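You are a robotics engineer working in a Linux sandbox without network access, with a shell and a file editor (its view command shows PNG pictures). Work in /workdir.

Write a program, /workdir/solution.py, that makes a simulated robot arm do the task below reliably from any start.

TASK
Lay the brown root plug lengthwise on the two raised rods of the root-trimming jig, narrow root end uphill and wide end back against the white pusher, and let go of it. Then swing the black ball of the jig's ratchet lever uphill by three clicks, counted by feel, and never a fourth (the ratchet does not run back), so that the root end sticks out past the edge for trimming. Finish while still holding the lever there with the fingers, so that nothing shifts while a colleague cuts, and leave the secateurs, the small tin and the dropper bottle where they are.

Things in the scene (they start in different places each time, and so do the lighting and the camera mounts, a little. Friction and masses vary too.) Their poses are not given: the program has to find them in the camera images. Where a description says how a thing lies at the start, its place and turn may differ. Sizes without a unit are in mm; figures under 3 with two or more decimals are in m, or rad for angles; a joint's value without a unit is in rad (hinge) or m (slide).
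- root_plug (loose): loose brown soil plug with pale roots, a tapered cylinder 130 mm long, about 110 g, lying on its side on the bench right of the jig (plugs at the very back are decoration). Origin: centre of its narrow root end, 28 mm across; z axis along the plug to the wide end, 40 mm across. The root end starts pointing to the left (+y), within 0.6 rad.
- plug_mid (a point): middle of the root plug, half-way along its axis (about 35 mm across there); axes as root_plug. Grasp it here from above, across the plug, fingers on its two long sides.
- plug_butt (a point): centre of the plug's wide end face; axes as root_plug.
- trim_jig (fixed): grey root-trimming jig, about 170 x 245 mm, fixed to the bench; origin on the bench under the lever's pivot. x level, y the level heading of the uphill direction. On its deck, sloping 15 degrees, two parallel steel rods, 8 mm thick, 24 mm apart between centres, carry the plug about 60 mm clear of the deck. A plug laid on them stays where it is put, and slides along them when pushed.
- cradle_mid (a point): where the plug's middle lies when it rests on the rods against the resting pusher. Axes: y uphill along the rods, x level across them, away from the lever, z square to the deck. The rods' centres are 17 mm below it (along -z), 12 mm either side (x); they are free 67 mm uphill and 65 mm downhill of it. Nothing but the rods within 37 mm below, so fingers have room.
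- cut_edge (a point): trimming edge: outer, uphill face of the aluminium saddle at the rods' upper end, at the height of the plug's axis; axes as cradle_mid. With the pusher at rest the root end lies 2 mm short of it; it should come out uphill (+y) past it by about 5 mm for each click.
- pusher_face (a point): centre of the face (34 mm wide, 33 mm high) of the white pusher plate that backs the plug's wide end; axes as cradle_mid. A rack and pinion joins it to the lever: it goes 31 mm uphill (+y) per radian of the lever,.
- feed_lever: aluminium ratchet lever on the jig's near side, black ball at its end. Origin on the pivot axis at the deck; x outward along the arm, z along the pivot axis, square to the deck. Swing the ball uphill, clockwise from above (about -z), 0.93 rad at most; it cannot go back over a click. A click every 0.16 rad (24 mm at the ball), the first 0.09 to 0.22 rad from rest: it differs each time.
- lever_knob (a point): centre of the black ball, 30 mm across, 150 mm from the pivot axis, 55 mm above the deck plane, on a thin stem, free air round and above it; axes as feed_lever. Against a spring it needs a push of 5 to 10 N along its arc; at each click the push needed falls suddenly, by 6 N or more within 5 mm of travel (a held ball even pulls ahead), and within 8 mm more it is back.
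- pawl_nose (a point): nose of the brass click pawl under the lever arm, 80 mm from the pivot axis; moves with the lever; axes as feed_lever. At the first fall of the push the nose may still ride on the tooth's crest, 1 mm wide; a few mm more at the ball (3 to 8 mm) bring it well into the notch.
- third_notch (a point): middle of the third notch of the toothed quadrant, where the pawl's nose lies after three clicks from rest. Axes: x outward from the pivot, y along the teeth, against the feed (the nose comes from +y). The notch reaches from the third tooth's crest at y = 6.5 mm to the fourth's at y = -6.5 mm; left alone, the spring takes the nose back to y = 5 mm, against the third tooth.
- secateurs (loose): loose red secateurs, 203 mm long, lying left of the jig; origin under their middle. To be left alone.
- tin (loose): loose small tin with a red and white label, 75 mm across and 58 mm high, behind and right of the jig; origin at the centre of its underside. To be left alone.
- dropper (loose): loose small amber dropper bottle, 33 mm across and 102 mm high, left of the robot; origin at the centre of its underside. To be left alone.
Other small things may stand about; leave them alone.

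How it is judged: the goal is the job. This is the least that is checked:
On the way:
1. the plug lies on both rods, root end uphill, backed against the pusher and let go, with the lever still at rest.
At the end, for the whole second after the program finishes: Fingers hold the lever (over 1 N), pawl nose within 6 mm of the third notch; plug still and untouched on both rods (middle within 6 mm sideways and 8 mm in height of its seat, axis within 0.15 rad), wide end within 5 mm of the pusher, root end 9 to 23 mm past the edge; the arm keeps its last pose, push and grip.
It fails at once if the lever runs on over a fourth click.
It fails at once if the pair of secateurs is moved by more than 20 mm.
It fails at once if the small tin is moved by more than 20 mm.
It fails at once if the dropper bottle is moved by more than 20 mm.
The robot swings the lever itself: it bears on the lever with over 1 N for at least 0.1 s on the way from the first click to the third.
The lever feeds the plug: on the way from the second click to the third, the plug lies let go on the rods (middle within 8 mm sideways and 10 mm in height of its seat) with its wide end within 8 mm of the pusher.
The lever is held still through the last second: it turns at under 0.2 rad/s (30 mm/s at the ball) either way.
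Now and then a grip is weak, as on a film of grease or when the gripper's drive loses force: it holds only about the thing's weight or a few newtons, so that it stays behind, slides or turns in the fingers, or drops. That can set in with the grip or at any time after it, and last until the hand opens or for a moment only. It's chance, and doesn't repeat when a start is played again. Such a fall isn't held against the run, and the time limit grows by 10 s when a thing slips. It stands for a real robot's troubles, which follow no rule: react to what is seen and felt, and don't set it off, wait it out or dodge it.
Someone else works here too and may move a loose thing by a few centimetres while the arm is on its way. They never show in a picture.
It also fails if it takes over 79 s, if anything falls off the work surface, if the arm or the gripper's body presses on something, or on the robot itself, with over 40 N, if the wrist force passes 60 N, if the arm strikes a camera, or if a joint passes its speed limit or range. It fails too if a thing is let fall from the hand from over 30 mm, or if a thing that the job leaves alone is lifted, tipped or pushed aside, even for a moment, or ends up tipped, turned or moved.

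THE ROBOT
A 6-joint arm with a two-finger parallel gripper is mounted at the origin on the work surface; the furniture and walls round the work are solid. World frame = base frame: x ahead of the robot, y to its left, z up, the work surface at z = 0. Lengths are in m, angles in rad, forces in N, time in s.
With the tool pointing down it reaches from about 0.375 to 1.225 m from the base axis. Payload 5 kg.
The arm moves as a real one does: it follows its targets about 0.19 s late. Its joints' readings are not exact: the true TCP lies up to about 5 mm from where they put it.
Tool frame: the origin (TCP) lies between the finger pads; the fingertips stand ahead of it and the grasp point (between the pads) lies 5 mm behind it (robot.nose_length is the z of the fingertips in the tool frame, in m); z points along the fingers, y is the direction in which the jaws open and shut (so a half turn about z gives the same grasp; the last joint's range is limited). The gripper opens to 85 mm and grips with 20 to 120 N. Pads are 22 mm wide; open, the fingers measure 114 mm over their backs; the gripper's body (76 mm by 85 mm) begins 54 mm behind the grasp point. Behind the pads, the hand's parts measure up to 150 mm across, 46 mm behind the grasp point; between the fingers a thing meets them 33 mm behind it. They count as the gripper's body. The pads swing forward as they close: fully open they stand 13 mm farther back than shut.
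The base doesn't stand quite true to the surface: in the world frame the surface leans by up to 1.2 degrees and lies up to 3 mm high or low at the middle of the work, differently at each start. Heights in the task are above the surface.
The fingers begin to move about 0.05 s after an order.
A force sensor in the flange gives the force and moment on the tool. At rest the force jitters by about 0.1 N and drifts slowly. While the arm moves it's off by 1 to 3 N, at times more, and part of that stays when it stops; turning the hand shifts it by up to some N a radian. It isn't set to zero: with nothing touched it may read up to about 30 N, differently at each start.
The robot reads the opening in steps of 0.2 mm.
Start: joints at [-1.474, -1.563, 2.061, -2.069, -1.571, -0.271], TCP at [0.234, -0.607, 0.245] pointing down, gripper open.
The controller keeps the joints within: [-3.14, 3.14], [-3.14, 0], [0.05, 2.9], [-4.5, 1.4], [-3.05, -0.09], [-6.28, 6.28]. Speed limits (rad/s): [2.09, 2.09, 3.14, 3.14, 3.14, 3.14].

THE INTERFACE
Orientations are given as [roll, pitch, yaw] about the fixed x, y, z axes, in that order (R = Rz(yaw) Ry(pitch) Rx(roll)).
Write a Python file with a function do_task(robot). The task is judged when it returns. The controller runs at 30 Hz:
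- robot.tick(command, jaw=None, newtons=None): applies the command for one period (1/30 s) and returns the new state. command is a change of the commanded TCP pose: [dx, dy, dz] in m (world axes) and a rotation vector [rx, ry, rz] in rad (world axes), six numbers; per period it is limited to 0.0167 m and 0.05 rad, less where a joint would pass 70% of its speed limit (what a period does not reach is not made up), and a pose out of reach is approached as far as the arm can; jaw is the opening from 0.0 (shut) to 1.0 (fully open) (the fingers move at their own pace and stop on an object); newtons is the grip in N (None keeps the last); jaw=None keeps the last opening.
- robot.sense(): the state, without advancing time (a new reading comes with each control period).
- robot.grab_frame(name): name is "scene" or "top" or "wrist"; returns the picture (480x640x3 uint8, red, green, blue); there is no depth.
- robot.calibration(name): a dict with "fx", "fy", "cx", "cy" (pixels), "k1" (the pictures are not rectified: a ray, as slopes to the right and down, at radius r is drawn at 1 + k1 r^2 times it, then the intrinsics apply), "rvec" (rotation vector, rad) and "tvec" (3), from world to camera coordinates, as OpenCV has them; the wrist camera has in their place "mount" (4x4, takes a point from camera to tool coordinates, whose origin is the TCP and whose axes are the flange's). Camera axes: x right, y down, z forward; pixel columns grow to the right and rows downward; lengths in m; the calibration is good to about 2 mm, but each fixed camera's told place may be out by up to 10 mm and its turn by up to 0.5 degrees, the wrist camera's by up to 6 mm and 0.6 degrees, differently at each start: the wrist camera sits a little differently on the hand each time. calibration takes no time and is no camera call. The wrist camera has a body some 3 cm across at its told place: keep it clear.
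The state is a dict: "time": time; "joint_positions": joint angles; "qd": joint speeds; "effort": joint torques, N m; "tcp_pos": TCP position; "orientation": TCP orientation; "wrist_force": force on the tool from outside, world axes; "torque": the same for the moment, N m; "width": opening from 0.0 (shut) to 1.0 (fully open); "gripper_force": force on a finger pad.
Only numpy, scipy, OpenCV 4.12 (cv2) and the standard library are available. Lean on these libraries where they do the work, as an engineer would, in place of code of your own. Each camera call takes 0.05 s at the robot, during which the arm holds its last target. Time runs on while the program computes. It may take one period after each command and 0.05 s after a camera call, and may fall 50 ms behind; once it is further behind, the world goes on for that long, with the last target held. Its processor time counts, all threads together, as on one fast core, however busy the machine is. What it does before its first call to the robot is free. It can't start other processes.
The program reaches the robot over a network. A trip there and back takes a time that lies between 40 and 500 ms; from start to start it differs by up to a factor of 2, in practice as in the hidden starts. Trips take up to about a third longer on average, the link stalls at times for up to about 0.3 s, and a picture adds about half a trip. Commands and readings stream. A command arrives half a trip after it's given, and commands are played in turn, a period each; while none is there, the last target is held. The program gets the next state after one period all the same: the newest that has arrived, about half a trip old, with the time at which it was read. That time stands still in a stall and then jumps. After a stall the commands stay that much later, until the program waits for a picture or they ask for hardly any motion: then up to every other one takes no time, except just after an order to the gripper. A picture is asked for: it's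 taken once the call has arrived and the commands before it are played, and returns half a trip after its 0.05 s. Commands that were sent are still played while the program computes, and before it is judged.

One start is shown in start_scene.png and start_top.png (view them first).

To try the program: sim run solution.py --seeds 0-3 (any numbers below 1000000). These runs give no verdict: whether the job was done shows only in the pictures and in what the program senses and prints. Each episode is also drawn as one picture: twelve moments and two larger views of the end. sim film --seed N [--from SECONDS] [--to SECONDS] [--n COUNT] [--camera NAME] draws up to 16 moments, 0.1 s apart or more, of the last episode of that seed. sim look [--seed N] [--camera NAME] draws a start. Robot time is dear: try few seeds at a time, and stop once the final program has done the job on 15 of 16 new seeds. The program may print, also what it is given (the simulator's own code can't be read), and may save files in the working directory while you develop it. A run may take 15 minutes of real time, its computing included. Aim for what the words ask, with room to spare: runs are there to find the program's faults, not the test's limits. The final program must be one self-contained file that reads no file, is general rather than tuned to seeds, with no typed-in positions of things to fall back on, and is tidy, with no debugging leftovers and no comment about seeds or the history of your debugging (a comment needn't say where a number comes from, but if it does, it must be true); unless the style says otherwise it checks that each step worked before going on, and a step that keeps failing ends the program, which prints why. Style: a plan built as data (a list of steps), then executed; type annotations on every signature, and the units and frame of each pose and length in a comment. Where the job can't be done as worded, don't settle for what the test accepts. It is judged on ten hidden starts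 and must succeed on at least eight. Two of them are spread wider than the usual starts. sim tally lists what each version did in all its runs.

View /workdir/start_scene.png

View /workdir/start_top.png

```bash
cd /workdir; ls -la; sim --help; nproc; python3 -V
```

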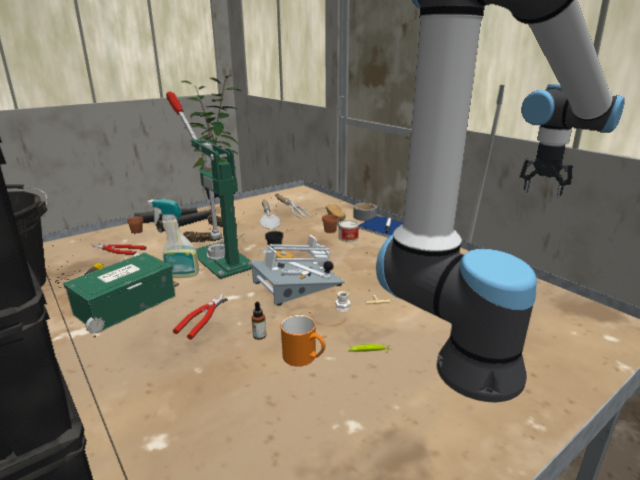

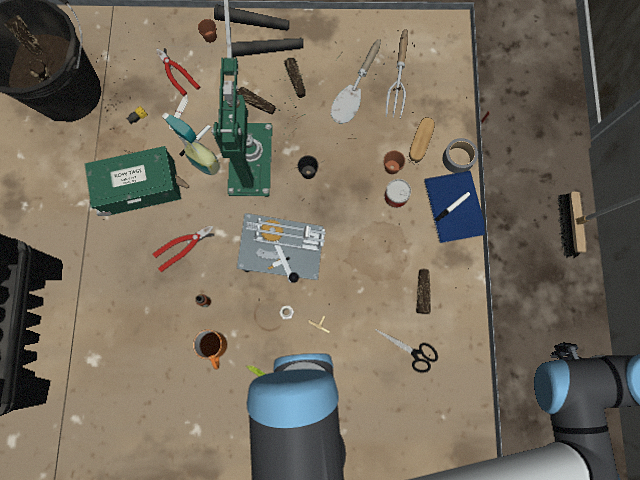

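```text
total 916
drwxr-xr-x  3 agent agent   4096 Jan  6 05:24 .
drwxr-xr-x 23 root  root    4096 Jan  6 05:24 ..
drwxr-xr-x  2 agent agent   4096 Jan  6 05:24 pics
-rw-r--r--  1 agent agent 377505 Jan  1  1970 start_scene.png
-rw-r--r--  1 agent agent 541368 Jan  1  1970 start_top.png
usage: sim [-h] {run,look,film,tally} ...

positional arguments:
  {run,look,film,tally}

options:
  -h, --help            show this help message and exit
4
Python 3.13.15
```

```bash
cd /workdir; for c in run look film tally; do sim $c --help; done; ls pics; python3 -c "
import cv2
a=cv2.imread('start_top.png');cv2.imwrite('pics/z.png',cv2.resize(a[170:350,220:460],None,fx=5,fy=5,interpolation=cv2.INTER_CUBIC))"; pip list 2>/dev/null
```

View /workdir/pics/z.png

```text
usage: sim run [-h] [--seeds SEEDS] [--film] program

positional arguments:
  program

options:
  -h, --help     show this help message and exit
  --seeds SEEDS
  --film
usage: sim look [-h] [--seed SEED] [--camera CAMERA]

options:
  -h, --help       show this help message and exit
  --seed SEED
  --camera CAMERA
usage: sim film [-h] [--seed SEED] [--from START] [--to STOP] [--n N]
                [--camera CAMERA]

options:
  -h, --help       show this help message and exit
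  --seed SEED
  --from START
  --to STOP
  --n N
  --camera CAMERA
usage: sim tally [-h] [program]

positional arguments:
  program

options:
  -h, --help  show this help message and exit
```

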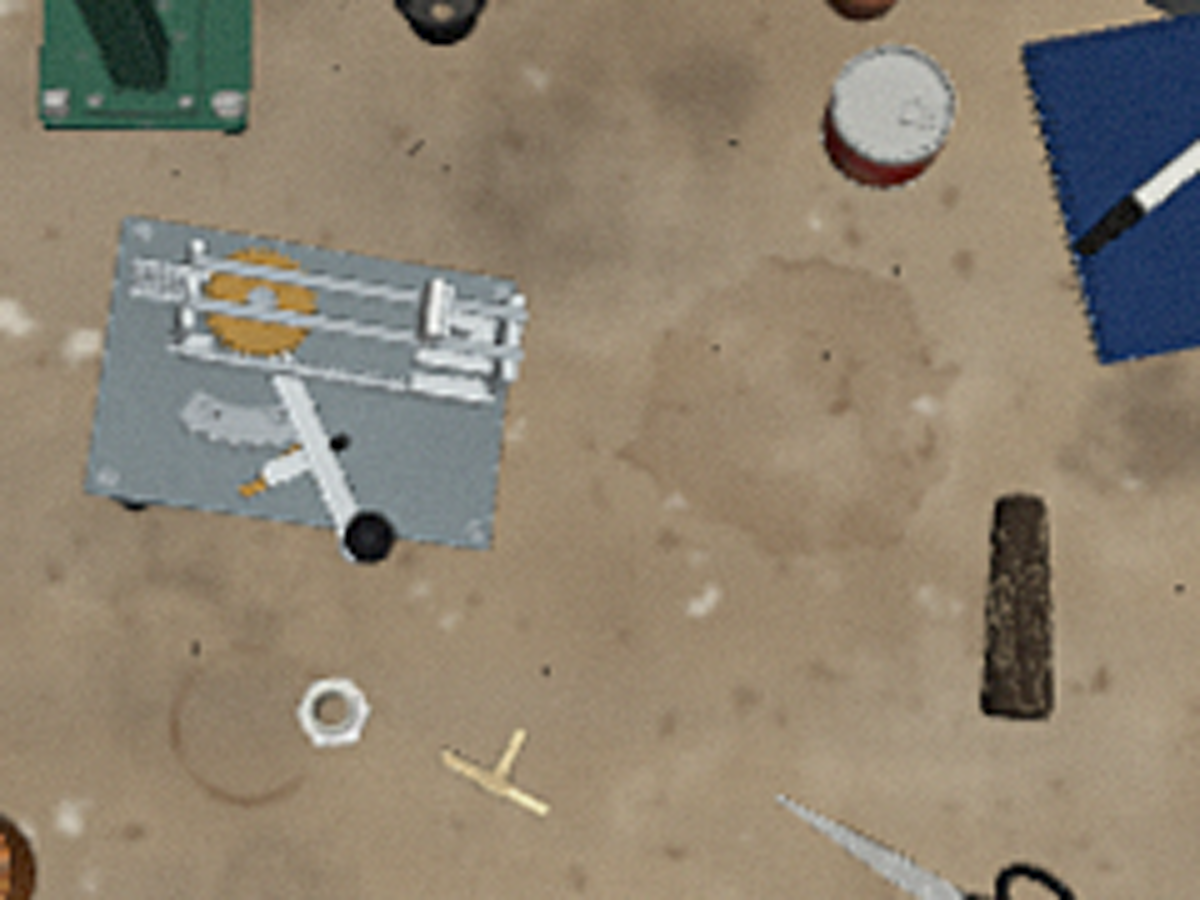

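```bash
cd /workdir; cat > probe0.py <<'E'
import numpy as np, cv2, pickle, time
def do_task(robot):
    s=robot.sense(); print(s, robot.nose_length, [a for a in dir(robot) if a[0]!='_'])
    d={}
    for n in ['top','scene','wrist']:
        c=robot.calibration(n); print(n,c)
        d[n]=(robot.grab_frame(n),c); print(robot.sense()['time'])
    d['s']=s
    pickle.dump(d,open('data/p0_%d.pkl'%int(abs(d['top'][1]['tvec'][0])*1e6),'wb'))
E
mkdir -p data; sim run probe0.py --seeds 0; for i in 1 2 3 4 5 6; do sim look --seed $i --camera top; done; ls pics data
```

```text
seed 0: ran (1.79 s)
  peaks (forces smoothed over 0.04 s; joint_speed as a share of its limit): {'wrist_N': 0.03, 'joint_speed': 0.0}
  printed:
    {'time': 0.0, 'joint_positions': array([-1.47400122, -1.56330052,  2.0612024 , -2.06879969, -1.57080016,
           -0.27100351]), 'qd': array([ 4.64289227e-04, -4.82142557e-04, -1.65189989e-03, -4.43242112e-04,
           -1.50825426e-03, -2.85832250e-05]), 'effort': array([-3.79902333e-01, -4.13819711e+01, -4.15760517e+01, -4.13448679e+00,
           -5.26802417e-03,  3.04317494e-03]), 'tcp_pos': array([ 0.2337122 , -0.60654816,  0.24534495]), 'orientation': array([ 3.14156179e+00, -9.67626527e-05, -1.20299771e+00]), 'wrist_force': array([  4.06142914,   7.21427078, -12.04615203]), 'torque': array([ 0.23376667, -0.02476592,  0.0653342 ]), 'gripper_force': 0.0, 'width': 1.0004683840749415} 0.014 ['MotionError', 'calibration', 'grab_frame', 'nose_length', 'sense', 'tick']
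    top {'fx': 489.57326500306624, 'fy': 489.57326500306624, 'cx': 320.13151485310345, 'cy': 245.77514457691342, 'k1': 0.02197746689150743, 'rvec': array([ 2.09520788, -2.11153779,  0.21748165]), 'tvec': array([0.00816302, 0.59050076, 1.37193534])}
    0.1333
    scene {'fx': 443.30718468967484, 'fy': 443.30718468967484, 'cx': 325.27207655134436, 'cy': 238.90817176899097, 'k1': -0.029525631350848108, 'rvec': array([ 0.95273873, -2.08857796,  1.32317325]), 'tvec': array([0.32554969, 0.26290375, 0.99037971])}
    0.2667
    wrist {'fx': 524.3328695141118, 'fy': 524.3328695141118, 'cx': 321.5081876341559, 'cy': 233.44658374729784, 'k1': -0.12455246495418021, 'mount': array([[-2.47411508e-04, -9.45998615e-01, -3.24170571e-01,
             8.38857684e-02],
           [ 9.99999929e-01, -3.25837673e-04,  1.87649658e-04,
            -9.23273710e-03],
           [-2.83143301e-04, -3.24170501e-01,  9.45998629e-01,
            -1.28864278e-01],
           [ 0.00000000e+00,  0.00000000e+00,  0.00000000e+00,
             1.00000000e+00]])}
    0.4583
1 run
picture: /workdir/pics/look_1.png
picture: /workdir/pics/look_2.png
picture: /workdir/pics/look_3.png
picture: /workdir/pics/look_4.png
picture: /workdir/pics/look_5.png
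picture: /workdir/pics/look_6.png
data:
p0_8163.pkl

pics:
look_1.png
look_2.png
look_3.png
look_4.png
look_5.png
look_6.png
z.png
```

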